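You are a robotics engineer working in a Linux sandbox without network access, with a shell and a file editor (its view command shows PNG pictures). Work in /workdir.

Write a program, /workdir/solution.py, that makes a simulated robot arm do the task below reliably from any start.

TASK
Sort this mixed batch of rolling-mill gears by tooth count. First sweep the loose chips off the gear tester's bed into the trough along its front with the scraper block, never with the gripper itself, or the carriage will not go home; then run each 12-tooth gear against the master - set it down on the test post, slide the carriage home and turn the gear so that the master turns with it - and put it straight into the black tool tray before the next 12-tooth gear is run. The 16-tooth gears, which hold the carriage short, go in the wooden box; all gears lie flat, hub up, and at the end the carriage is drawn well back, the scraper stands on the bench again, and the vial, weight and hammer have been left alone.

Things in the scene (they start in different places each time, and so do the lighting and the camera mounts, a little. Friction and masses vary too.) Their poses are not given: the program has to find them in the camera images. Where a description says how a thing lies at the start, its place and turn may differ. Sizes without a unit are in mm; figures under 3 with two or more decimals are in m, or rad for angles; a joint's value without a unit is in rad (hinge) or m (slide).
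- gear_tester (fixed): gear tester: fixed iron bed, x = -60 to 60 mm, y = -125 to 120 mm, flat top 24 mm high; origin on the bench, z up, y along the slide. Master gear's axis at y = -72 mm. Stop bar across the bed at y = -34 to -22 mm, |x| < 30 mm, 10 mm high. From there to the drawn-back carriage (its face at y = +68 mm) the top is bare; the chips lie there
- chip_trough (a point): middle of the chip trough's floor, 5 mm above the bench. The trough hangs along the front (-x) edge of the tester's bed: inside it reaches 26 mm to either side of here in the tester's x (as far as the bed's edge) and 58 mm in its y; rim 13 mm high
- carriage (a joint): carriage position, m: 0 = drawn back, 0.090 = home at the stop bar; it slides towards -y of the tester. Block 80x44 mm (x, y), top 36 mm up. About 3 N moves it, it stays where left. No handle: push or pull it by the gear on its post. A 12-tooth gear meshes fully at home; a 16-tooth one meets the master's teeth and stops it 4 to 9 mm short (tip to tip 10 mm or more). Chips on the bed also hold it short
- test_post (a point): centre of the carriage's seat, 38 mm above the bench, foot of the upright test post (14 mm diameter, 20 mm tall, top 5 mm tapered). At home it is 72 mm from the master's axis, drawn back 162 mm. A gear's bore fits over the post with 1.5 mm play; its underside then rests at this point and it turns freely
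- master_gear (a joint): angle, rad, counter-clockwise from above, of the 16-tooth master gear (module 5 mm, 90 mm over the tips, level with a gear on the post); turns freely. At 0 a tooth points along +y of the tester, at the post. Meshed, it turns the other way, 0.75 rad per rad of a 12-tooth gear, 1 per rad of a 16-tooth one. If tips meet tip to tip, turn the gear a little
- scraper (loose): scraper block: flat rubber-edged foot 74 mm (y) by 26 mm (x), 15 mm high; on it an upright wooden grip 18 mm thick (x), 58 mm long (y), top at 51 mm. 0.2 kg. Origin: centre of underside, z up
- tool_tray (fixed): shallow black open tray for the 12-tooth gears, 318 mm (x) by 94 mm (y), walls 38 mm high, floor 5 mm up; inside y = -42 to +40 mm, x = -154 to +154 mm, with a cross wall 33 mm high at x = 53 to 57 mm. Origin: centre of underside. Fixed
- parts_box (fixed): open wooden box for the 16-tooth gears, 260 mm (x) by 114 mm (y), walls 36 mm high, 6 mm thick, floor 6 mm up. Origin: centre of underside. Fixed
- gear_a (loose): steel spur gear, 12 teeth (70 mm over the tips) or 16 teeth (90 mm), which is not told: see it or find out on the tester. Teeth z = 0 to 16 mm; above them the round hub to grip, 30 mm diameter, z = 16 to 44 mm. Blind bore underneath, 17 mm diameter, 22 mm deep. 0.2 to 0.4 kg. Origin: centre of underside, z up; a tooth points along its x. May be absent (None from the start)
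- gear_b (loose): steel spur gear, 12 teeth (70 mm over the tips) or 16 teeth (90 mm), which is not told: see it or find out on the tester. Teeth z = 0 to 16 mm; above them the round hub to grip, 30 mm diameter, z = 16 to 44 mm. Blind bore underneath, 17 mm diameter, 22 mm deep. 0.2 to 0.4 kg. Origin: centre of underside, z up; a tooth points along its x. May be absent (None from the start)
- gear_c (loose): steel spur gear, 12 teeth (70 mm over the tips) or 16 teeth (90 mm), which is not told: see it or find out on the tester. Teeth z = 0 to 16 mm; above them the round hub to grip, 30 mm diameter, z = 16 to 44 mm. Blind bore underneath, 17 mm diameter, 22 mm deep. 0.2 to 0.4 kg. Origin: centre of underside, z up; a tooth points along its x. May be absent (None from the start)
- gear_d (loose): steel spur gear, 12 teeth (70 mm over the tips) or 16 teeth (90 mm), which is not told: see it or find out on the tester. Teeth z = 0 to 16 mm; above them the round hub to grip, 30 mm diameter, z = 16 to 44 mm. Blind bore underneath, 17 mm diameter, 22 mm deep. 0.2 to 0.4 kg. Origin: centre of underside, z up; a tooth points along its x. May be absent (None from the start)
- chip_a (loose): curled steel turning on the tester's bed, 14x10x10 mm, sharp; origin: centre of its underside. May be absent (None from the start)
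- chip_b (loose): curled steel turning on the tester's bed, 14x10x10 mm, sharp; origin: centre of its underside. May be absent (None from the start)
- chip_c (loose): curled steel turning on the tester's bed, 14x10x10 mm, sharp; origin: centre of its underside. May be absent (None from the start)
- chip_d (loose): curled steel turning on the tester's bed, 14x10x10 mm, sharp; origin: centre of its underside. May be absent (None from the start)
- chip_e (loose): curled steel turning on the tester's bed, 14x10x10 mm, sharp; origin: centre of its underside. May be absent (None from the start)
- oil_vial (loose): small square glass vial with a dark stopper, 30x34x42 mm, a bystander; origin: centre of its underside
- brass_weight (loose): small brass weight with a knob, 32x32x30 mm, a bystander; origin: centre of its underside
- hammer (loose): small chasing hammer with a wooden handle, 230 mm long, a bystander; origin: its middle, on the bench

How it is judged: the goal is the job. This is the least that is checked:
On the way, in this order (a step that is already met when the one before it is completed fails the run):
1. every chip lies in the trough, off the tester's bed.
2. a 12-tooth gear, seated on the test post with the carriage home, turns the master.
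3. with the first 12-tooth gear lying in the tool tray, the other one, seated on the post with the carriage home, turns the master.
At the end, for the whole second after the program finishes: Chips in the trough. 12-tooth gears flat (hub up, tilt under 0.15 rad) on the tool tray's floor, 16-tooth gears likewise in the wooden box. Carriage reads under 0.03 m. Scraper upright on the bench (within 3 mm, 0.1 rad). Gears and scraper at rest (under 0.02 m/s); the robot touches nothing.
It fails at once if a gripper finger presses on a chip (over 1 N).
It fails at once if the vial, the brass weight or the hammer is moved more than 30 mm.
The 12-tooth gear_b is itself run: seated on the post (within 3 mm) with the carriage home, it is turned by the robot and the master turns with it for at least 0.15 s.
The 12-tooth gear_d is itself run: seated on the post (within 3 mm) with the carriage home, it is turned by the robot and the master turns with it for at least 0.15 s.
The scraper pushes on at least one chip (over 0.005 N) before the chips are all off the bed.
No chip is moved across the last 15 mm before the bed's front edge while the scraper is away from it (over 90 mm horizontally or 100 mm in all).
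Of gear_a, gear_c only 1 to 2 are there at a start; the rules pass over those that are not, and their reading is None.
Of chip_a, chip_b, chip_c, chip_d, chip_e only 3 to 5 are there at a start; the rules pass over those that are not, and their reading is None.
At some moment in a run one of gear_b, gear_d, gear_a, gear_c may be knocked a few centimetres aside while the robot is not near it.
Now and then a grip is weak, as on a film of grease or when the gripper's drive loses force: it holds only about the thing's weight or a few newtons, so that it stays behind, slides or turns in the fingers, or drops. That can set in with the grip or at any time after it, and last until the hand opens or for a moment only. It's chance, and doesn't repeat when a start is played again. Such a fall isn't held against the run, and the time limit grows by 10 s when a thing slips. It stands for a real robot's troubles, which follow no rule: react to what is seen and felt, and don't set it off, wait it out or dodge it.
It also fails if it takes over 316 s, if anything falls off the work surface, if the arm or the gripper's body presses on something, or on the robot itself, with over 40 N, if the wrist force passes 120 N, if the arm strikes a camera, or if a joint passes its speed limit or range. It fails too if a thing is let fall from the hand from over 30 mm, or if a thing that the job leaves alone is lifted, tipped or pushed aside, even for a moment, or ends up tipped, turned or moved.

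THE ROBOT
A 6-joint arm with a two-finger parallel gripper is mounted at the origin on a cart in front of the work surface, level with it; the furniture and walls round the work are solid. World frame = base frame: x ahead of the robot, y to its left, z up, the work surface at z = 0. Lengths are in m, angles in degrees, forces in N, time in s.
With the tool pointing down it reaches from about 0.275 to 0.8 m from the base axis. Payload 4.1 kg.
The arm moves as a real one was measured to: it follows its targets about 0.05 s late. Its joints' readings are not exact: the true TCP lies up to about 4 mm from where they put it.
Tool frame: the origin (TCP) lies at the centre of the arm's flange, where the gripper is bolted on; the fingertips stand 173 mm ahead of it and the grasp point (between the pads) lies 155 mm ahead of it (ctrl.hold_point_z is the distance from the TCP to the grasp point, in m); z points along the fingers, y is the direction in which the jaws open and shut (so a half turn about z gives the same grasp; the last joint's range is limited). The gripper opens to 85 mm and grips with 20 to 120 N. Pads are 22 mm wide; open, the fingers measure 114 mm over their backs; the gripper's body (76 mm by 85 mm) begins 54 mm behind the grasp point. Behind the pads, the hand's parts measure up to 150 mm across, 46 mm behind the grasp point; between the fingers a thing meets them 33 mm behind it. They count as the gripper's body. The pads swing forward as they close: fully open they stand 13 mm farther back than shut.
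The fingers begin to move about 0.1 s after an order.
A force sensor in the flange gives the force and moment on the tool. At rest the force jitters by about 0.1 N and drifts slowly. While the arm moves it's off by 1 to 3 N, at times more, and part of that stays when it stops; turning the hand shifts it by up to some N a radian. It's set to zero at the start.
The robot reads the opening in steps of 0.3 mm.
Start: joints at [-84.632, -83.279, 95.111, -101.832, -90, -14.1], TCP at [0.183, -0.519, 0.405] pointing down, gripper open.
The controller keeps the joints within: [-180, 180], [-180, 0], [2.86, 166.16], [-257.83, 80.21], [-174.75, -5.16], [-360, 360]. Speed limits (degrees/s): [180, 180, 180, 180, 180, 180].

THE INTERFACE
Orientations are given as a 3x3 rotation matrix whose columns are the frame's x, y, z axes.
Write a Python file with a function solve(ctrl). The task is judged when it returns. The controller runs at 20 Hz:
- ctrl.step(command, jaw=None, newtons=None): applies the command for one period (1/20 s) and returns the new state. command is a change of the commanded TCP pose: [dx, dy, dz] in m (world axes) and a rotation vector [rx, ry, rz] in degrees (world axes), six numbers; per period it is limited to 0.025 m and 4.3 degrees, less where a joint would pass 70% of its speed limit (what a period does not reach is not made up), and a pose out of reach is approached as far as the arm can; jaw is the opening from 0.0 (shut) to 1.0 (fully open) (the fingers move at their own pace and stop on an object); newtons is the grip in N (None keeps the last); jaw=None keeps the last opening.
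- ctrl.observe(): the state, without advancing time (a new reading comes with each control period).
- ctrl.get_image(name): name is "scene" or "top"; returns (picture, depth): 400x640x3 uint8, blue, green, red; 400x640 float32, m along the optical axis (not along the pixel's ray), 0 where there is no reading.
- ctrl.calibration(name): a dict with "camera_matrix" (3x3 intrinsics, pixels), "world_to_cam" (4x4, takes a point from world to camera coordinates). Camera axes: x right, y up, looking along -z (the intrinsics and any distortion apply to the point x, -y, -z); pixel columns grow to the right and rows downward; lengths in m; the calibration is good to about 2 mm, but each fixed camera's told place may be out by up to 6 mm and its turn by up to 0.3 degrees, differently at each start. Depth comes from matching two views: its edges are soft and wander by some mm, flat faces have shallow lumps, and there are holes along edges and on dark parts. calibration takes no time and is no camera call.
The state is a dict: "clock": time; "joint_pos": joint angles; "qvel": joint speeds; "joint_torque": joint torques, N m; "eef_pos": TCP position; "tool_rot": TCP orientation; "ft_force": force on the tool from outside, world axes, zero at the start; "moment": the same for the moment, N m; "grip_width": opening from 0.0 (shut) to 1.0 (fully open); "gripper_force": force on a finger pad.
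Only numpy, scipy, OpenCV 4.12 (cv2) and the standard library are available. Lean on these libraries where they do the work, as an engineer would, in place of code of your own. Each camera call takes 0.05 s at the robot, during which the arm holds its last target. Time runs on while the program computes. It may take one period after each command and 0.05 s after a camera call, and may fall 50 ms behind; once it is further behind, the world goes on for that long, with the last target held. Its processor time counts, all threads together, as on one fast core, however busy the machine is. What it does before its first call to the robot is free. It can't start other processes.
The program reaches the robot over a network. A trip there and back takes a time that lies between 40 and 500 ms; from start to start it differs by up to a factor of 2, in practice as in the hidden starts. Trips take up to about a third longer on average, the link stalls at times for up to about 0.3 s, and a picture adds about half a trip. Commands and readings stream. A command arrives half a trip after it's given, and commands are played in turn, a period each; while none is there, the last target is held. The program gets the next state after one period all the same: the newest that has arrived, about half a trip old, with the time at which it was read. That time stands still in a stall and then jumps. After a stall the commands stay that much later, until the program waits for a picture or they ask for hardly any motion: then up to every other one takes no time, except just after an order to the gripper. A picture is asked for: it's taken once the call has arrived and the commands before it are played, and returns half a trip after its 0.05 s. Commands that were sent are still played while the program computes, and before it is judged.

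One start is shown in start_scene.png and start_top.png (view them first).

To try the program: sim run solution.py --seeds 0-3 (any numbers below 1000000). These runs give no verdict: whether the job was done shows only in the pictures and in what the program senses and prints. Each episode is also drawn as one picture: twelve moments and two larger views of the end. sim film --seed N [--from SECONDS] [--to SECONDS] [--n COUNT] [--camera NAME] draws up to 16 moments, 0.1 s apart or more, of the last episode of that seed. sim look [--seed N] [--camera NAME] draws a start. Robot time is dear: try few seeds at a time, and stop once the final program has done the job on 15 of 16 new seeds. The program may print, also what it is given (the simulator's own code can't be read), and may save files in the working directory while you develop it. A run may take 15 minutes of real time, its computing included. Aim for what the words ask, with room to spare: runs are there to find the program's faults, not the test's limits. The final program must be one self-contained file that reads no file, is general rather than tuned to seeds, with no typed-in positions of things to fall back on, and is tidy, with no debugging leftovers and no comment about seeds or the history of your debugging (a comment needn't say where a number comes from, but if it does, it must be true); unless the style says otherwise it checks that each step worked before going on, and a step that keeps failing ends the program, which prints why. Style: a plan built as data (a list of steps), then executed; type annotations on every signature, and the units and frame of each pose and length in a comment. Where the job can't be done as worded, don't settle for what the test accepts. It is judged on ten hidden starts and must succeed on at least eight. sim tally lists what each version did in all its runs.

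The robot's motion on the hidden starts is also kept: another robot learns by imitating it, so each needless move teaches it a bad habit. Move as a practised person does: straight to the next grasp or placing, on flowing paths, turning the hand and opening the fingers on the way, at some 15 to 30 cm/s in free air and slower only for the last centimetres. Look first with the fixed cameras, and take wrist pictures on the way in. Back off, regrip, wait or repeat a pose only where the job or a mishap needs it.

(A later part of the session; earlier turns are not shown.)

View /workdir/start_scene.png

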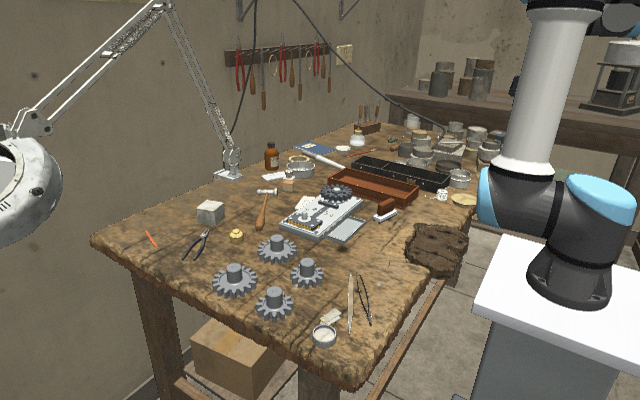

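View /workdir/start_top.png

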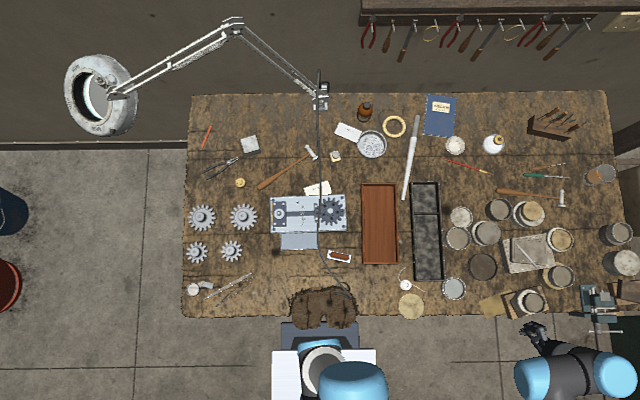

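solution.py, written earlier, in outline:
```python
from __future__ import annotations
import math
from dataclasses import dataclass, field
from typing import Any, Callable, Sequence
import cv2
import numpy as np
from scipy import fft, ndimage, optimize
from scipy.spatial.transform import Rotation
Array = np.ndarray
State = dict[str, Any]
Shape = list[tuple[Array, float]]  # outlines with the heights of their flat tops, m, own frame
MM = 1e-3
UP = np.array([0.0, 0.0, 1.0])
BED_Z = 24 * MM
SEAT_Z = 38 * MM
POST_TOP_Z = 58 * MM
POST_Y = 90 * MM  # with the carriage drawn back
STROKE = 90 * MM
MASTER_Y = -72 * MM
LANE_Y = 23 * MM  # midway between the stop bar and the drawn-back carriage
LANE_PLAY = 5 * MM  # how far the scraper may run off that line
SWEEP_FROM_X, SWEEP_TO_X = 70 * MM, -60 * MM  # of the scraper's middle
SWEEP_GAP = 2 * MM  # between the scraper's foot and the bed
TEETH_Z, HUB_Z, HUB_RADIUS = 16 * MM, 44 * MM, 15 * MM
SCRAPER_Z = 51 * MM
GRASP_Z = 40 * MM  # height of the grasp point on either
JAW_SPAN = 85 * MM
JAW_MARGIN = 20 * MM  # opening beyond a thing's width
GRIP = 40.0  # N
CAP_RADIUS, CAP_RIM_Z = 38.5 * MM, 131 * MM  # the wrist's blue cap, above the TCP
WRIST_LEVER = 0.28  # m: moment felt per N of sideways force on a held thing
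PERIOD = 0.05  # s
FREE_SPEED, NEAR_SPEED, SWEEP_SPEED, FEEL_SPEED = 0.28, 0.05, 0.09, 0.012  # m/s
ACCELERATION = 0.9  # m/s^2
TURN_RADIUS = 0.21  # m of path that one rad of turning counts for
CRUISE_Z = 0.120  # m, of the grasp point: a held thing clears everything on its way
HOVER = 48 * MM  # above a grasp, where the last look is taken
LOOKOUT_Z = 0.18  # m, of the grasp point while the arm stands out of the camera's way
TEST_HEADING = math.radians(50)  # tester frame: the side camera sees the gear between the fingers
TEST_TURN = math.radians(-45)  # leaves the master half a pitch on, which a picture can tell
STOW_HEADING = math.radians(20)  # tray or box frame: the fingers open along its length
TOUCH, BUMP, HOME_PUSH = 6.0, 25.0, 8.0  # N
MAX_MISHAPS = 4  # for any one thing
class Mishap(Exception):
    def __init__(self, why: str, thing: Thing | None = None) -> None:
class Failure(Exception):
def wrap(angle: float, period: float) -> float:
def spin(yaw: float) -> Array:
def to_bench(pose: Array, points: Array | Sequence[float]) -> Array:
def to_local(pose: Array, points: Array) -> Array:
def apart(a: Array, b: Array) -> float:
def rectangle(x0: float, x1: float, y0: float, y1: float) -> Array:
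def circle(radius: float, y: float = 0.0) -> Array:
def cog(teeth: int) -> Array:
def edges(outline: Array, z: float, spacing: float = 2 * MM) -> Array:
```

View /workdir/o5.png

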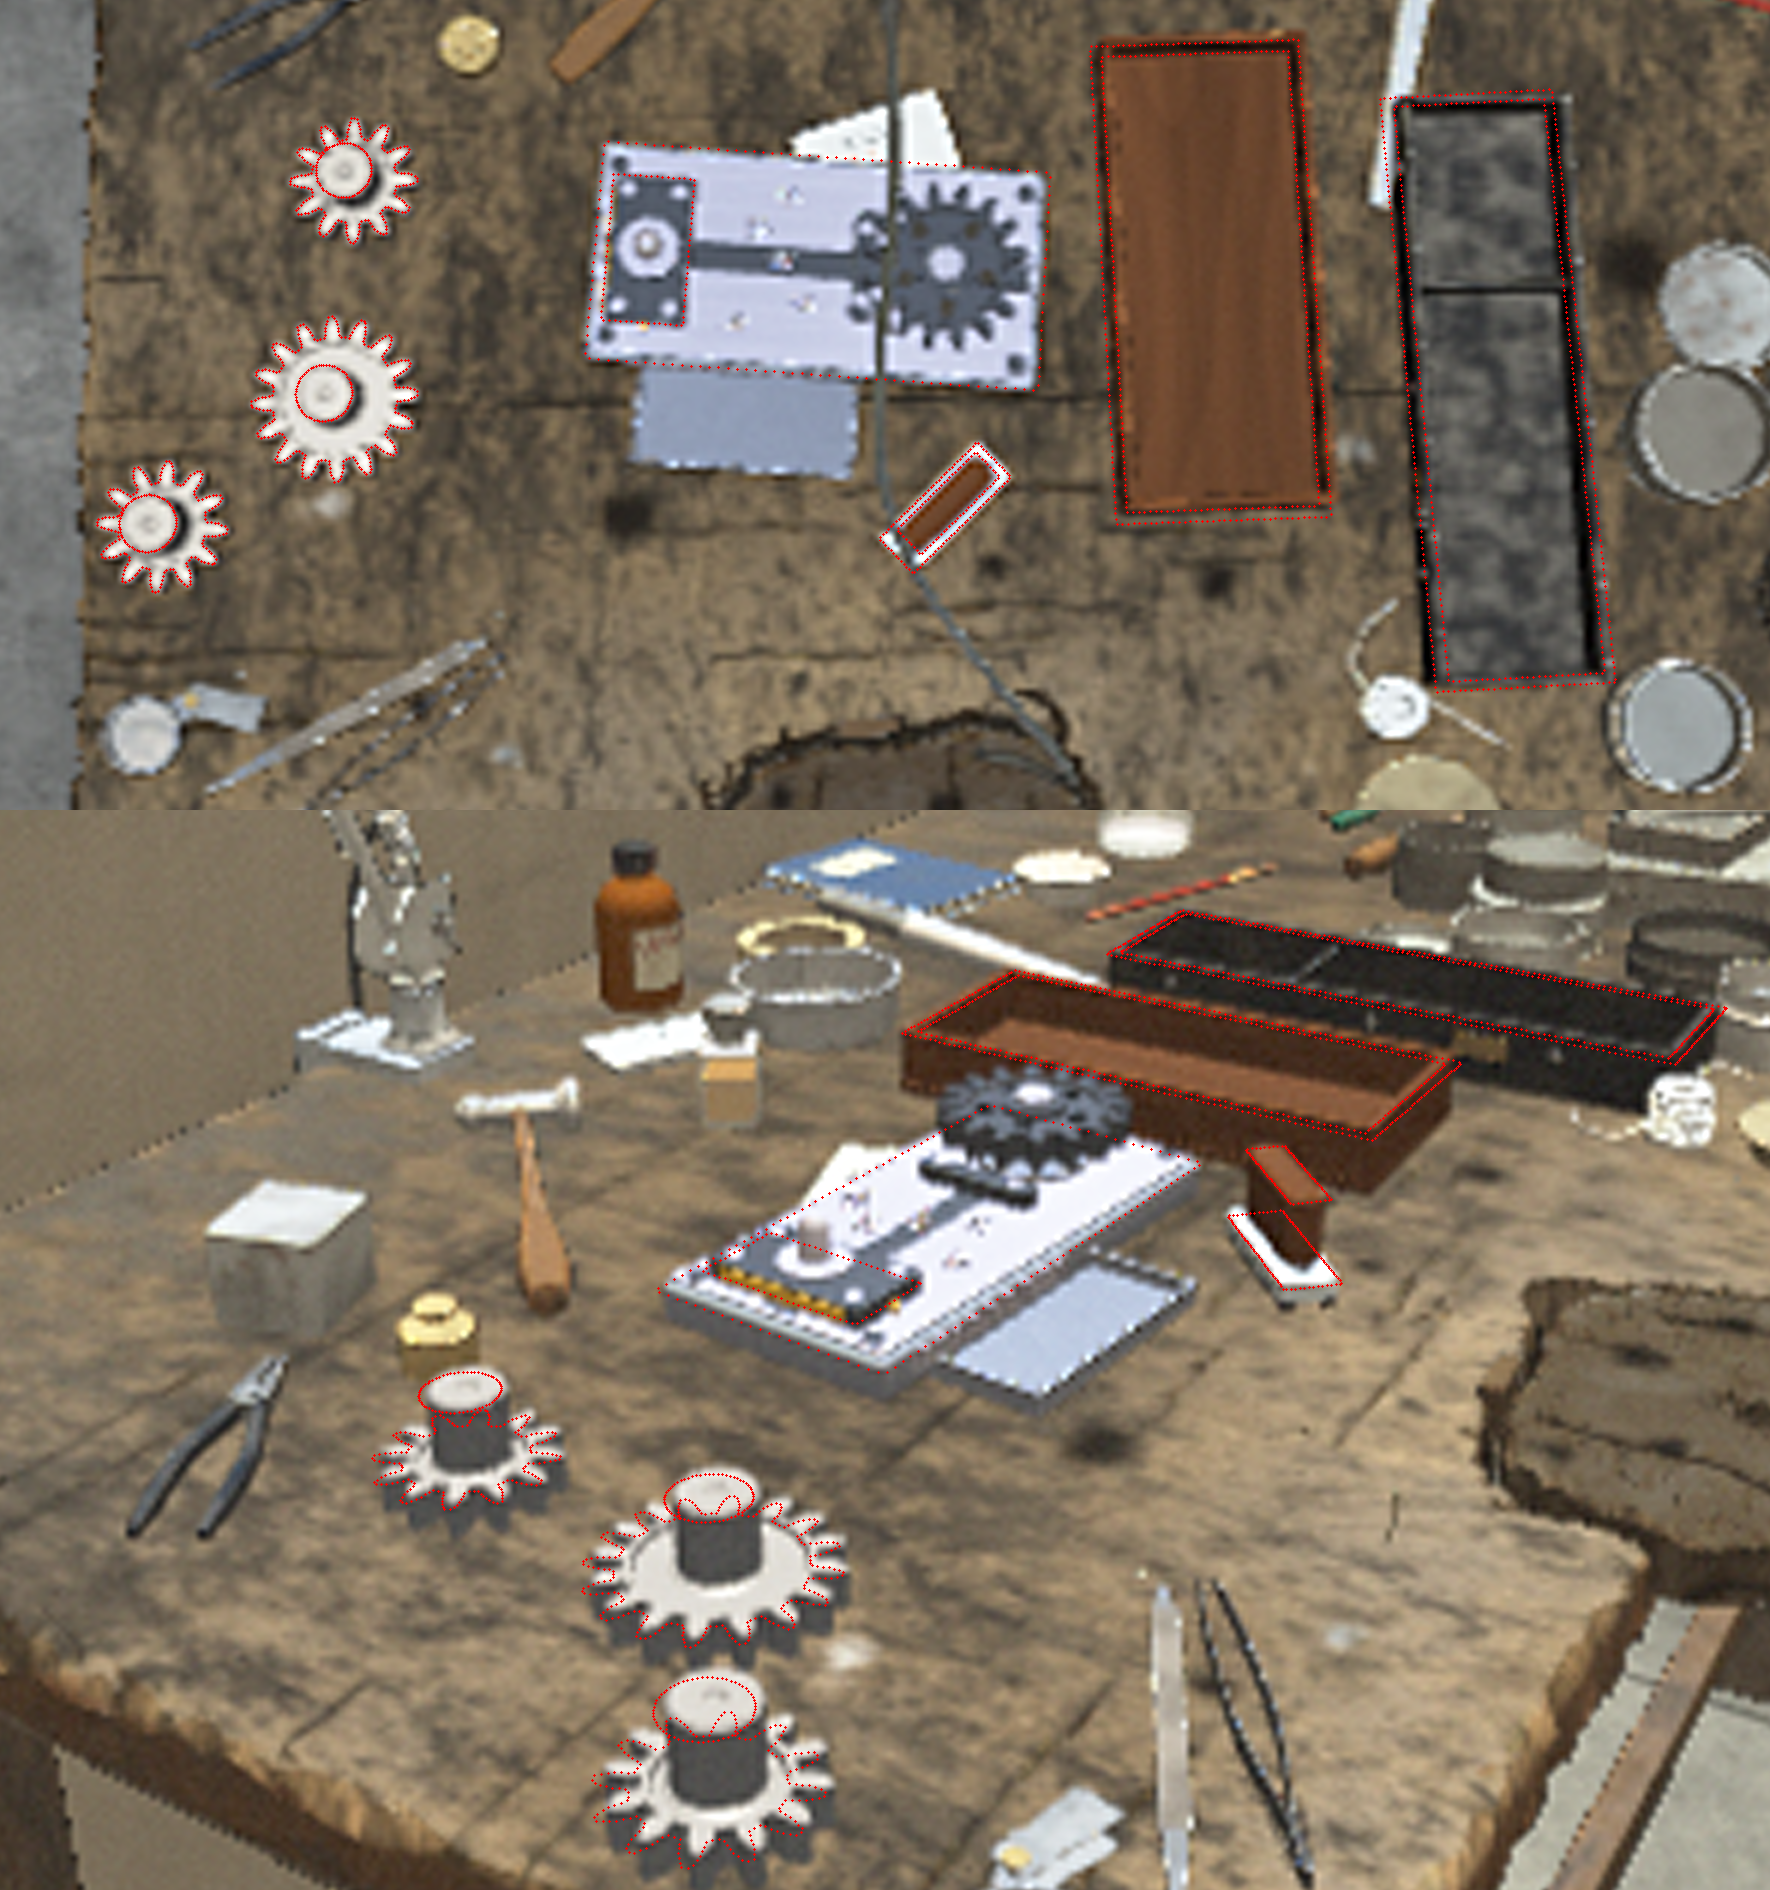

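```bash
cd /workdir; cat > off2.py <<'E'
import pickle
import solution as S, numpy as np, cv2
np.set_printoptions(precision=1,suppress=True,linewidth=200)
class C:
    def __init__(s,d): s.d=d
    def calibration(s,n): return s.d[n+'_cal']
    def get_image(s,n): return s.d[n][K]
G=[];N=[]
for s in range(16):
  d=pickle.load(open(f'data/s{s}.pkl','rb'))
  for K in range(4):
    c=S.Camera(C(d),'top');p=c.shoot();c.level(p);H=S.HeightMap(p)
    for h in H.hubs():
      r=max((*p.ripple(h*[1,1,0]+[x*.003,y*.003,0],n),n,x,y) for x in range(-2,3) for y in range(-2,3) for n in(12,16))
      ring=H.read(H.z,S.circle(8)+h[:2]);out=H.read(H.z,S.circle(24)+h[:2])
      row=[s,*h*1e3,r[0]*100,r[3],r[4],np.percentile(ring,15)*1e3,np.percentile(out,85)*1e3]
      (G if r[0]>.09 else N).append(row)
G=np.array(G);N=np.array(N);print(len(G),len(N));print(G.min(0),G.max(0),G.mean(0),sep='\n');print(N[:,4].max())
print(np.percentile(G[:,7]-G[:,8],[0,1,5,50]),np.percentile(N[:,7]-N[:,8],[50,80,90,95,100]))
print(N[(N[:,7]-N[:,8]>6)&(N[:,0]==3)])
E
python3 off2.py
```

View /workdir/o0.png

```text
232 2028
[  0.  423.  216.   -4.8  11.5  -2.   -2.   34.8  12.8]
[ 15.  684.  408.    2.1  21.    2.    2.   44.6  21.3]
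[  7.4 532.8 311.8  -1.1  16.8  -0.1  -0.2  40.1  16.6]
6.2961158493412315
[17.3 18.3 20.1 23.7] [-1.3  7.2 17.8 21.  44.2]
[[   3.   747.   -72.    18.     2.5   -2.     1.    58.7   26.3]
 [   3.   444.   -75.     4.     3.6    1.     2.    39.5   19.2]
 [   3.   438.   -42.     3.     2.8   -2.    -2.    38.7   21.8]
 [   3.   801.  -579.    20.2    1.6    0.     2.    59.4   44. ]
 [   3.   348.  -255.   -17.7    2.3   -1.     0.    26.     3.6]
 [   3.   702.   246.   -18.3    1.1   -2.     2.    22.1    4.5]
 [   3.   744.   -72.    17.8    2.5   -2.     1.    56.8   26.6]
 [   3.   444.   -81.     1.4    3.2   -2.     2.    33.    12.9]
 [   3.   438.   -45.     0.9    2.7   -2.    -1.    31.    10.1]
 [   3.   450.     9.    -8.3    2.9   -2.     1.    21.8   12.9]
 [   3.   348.  -258.   -18.9    2.5    1.    -2.    23.9    1.7]
 [   3.   702.   246.   -19.7    0.9   -1.     2.    21.2    3.6]
 [   3.   747.   -75.    19.6    2.4   -2.     2.    58.1   18. ]
 [   3.   444.   -81.     0.6    3.3   -2.     2.    34.1   19.4]
 [   3.   438.   -48.     1.9    3.3    1.    -2.    31.8   23.5]
 [   3.   318.   -66.    -7.4    2.7   -2.     0.    27.2   18.9]
 [   3.   345.  -255.   -16.4    2.8   -2.    -2.    25.1    6.3]
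 [   3.   699.   243.   -20.7    1.9   -2.     1.    19.5    4.1]
 [   3.   762.    12.    32.1    2.8   -2.    -2.    23.2   15.9]
 [   3.   744.   -72.    16.7    2.3   -2.     1.    54.6   26.1]
 [   3.   444.   -81.     0.6    3.3   -2.     2.    34.8   13.1]
 [   3.   441.   -48.     2.1    3.2    0.    -2.    34.8   16. ]
 [   3.   318.   -60.   -11.7    2.9   -2.    -2.    22.4    5.8]
 [   3.   348.  -258.   -17.9    2.6    2.    -2.    25.1    1.6]
 [   3.   702.   246.   -20.5    1.    -2.    -1.    19.9    1.9]]
```

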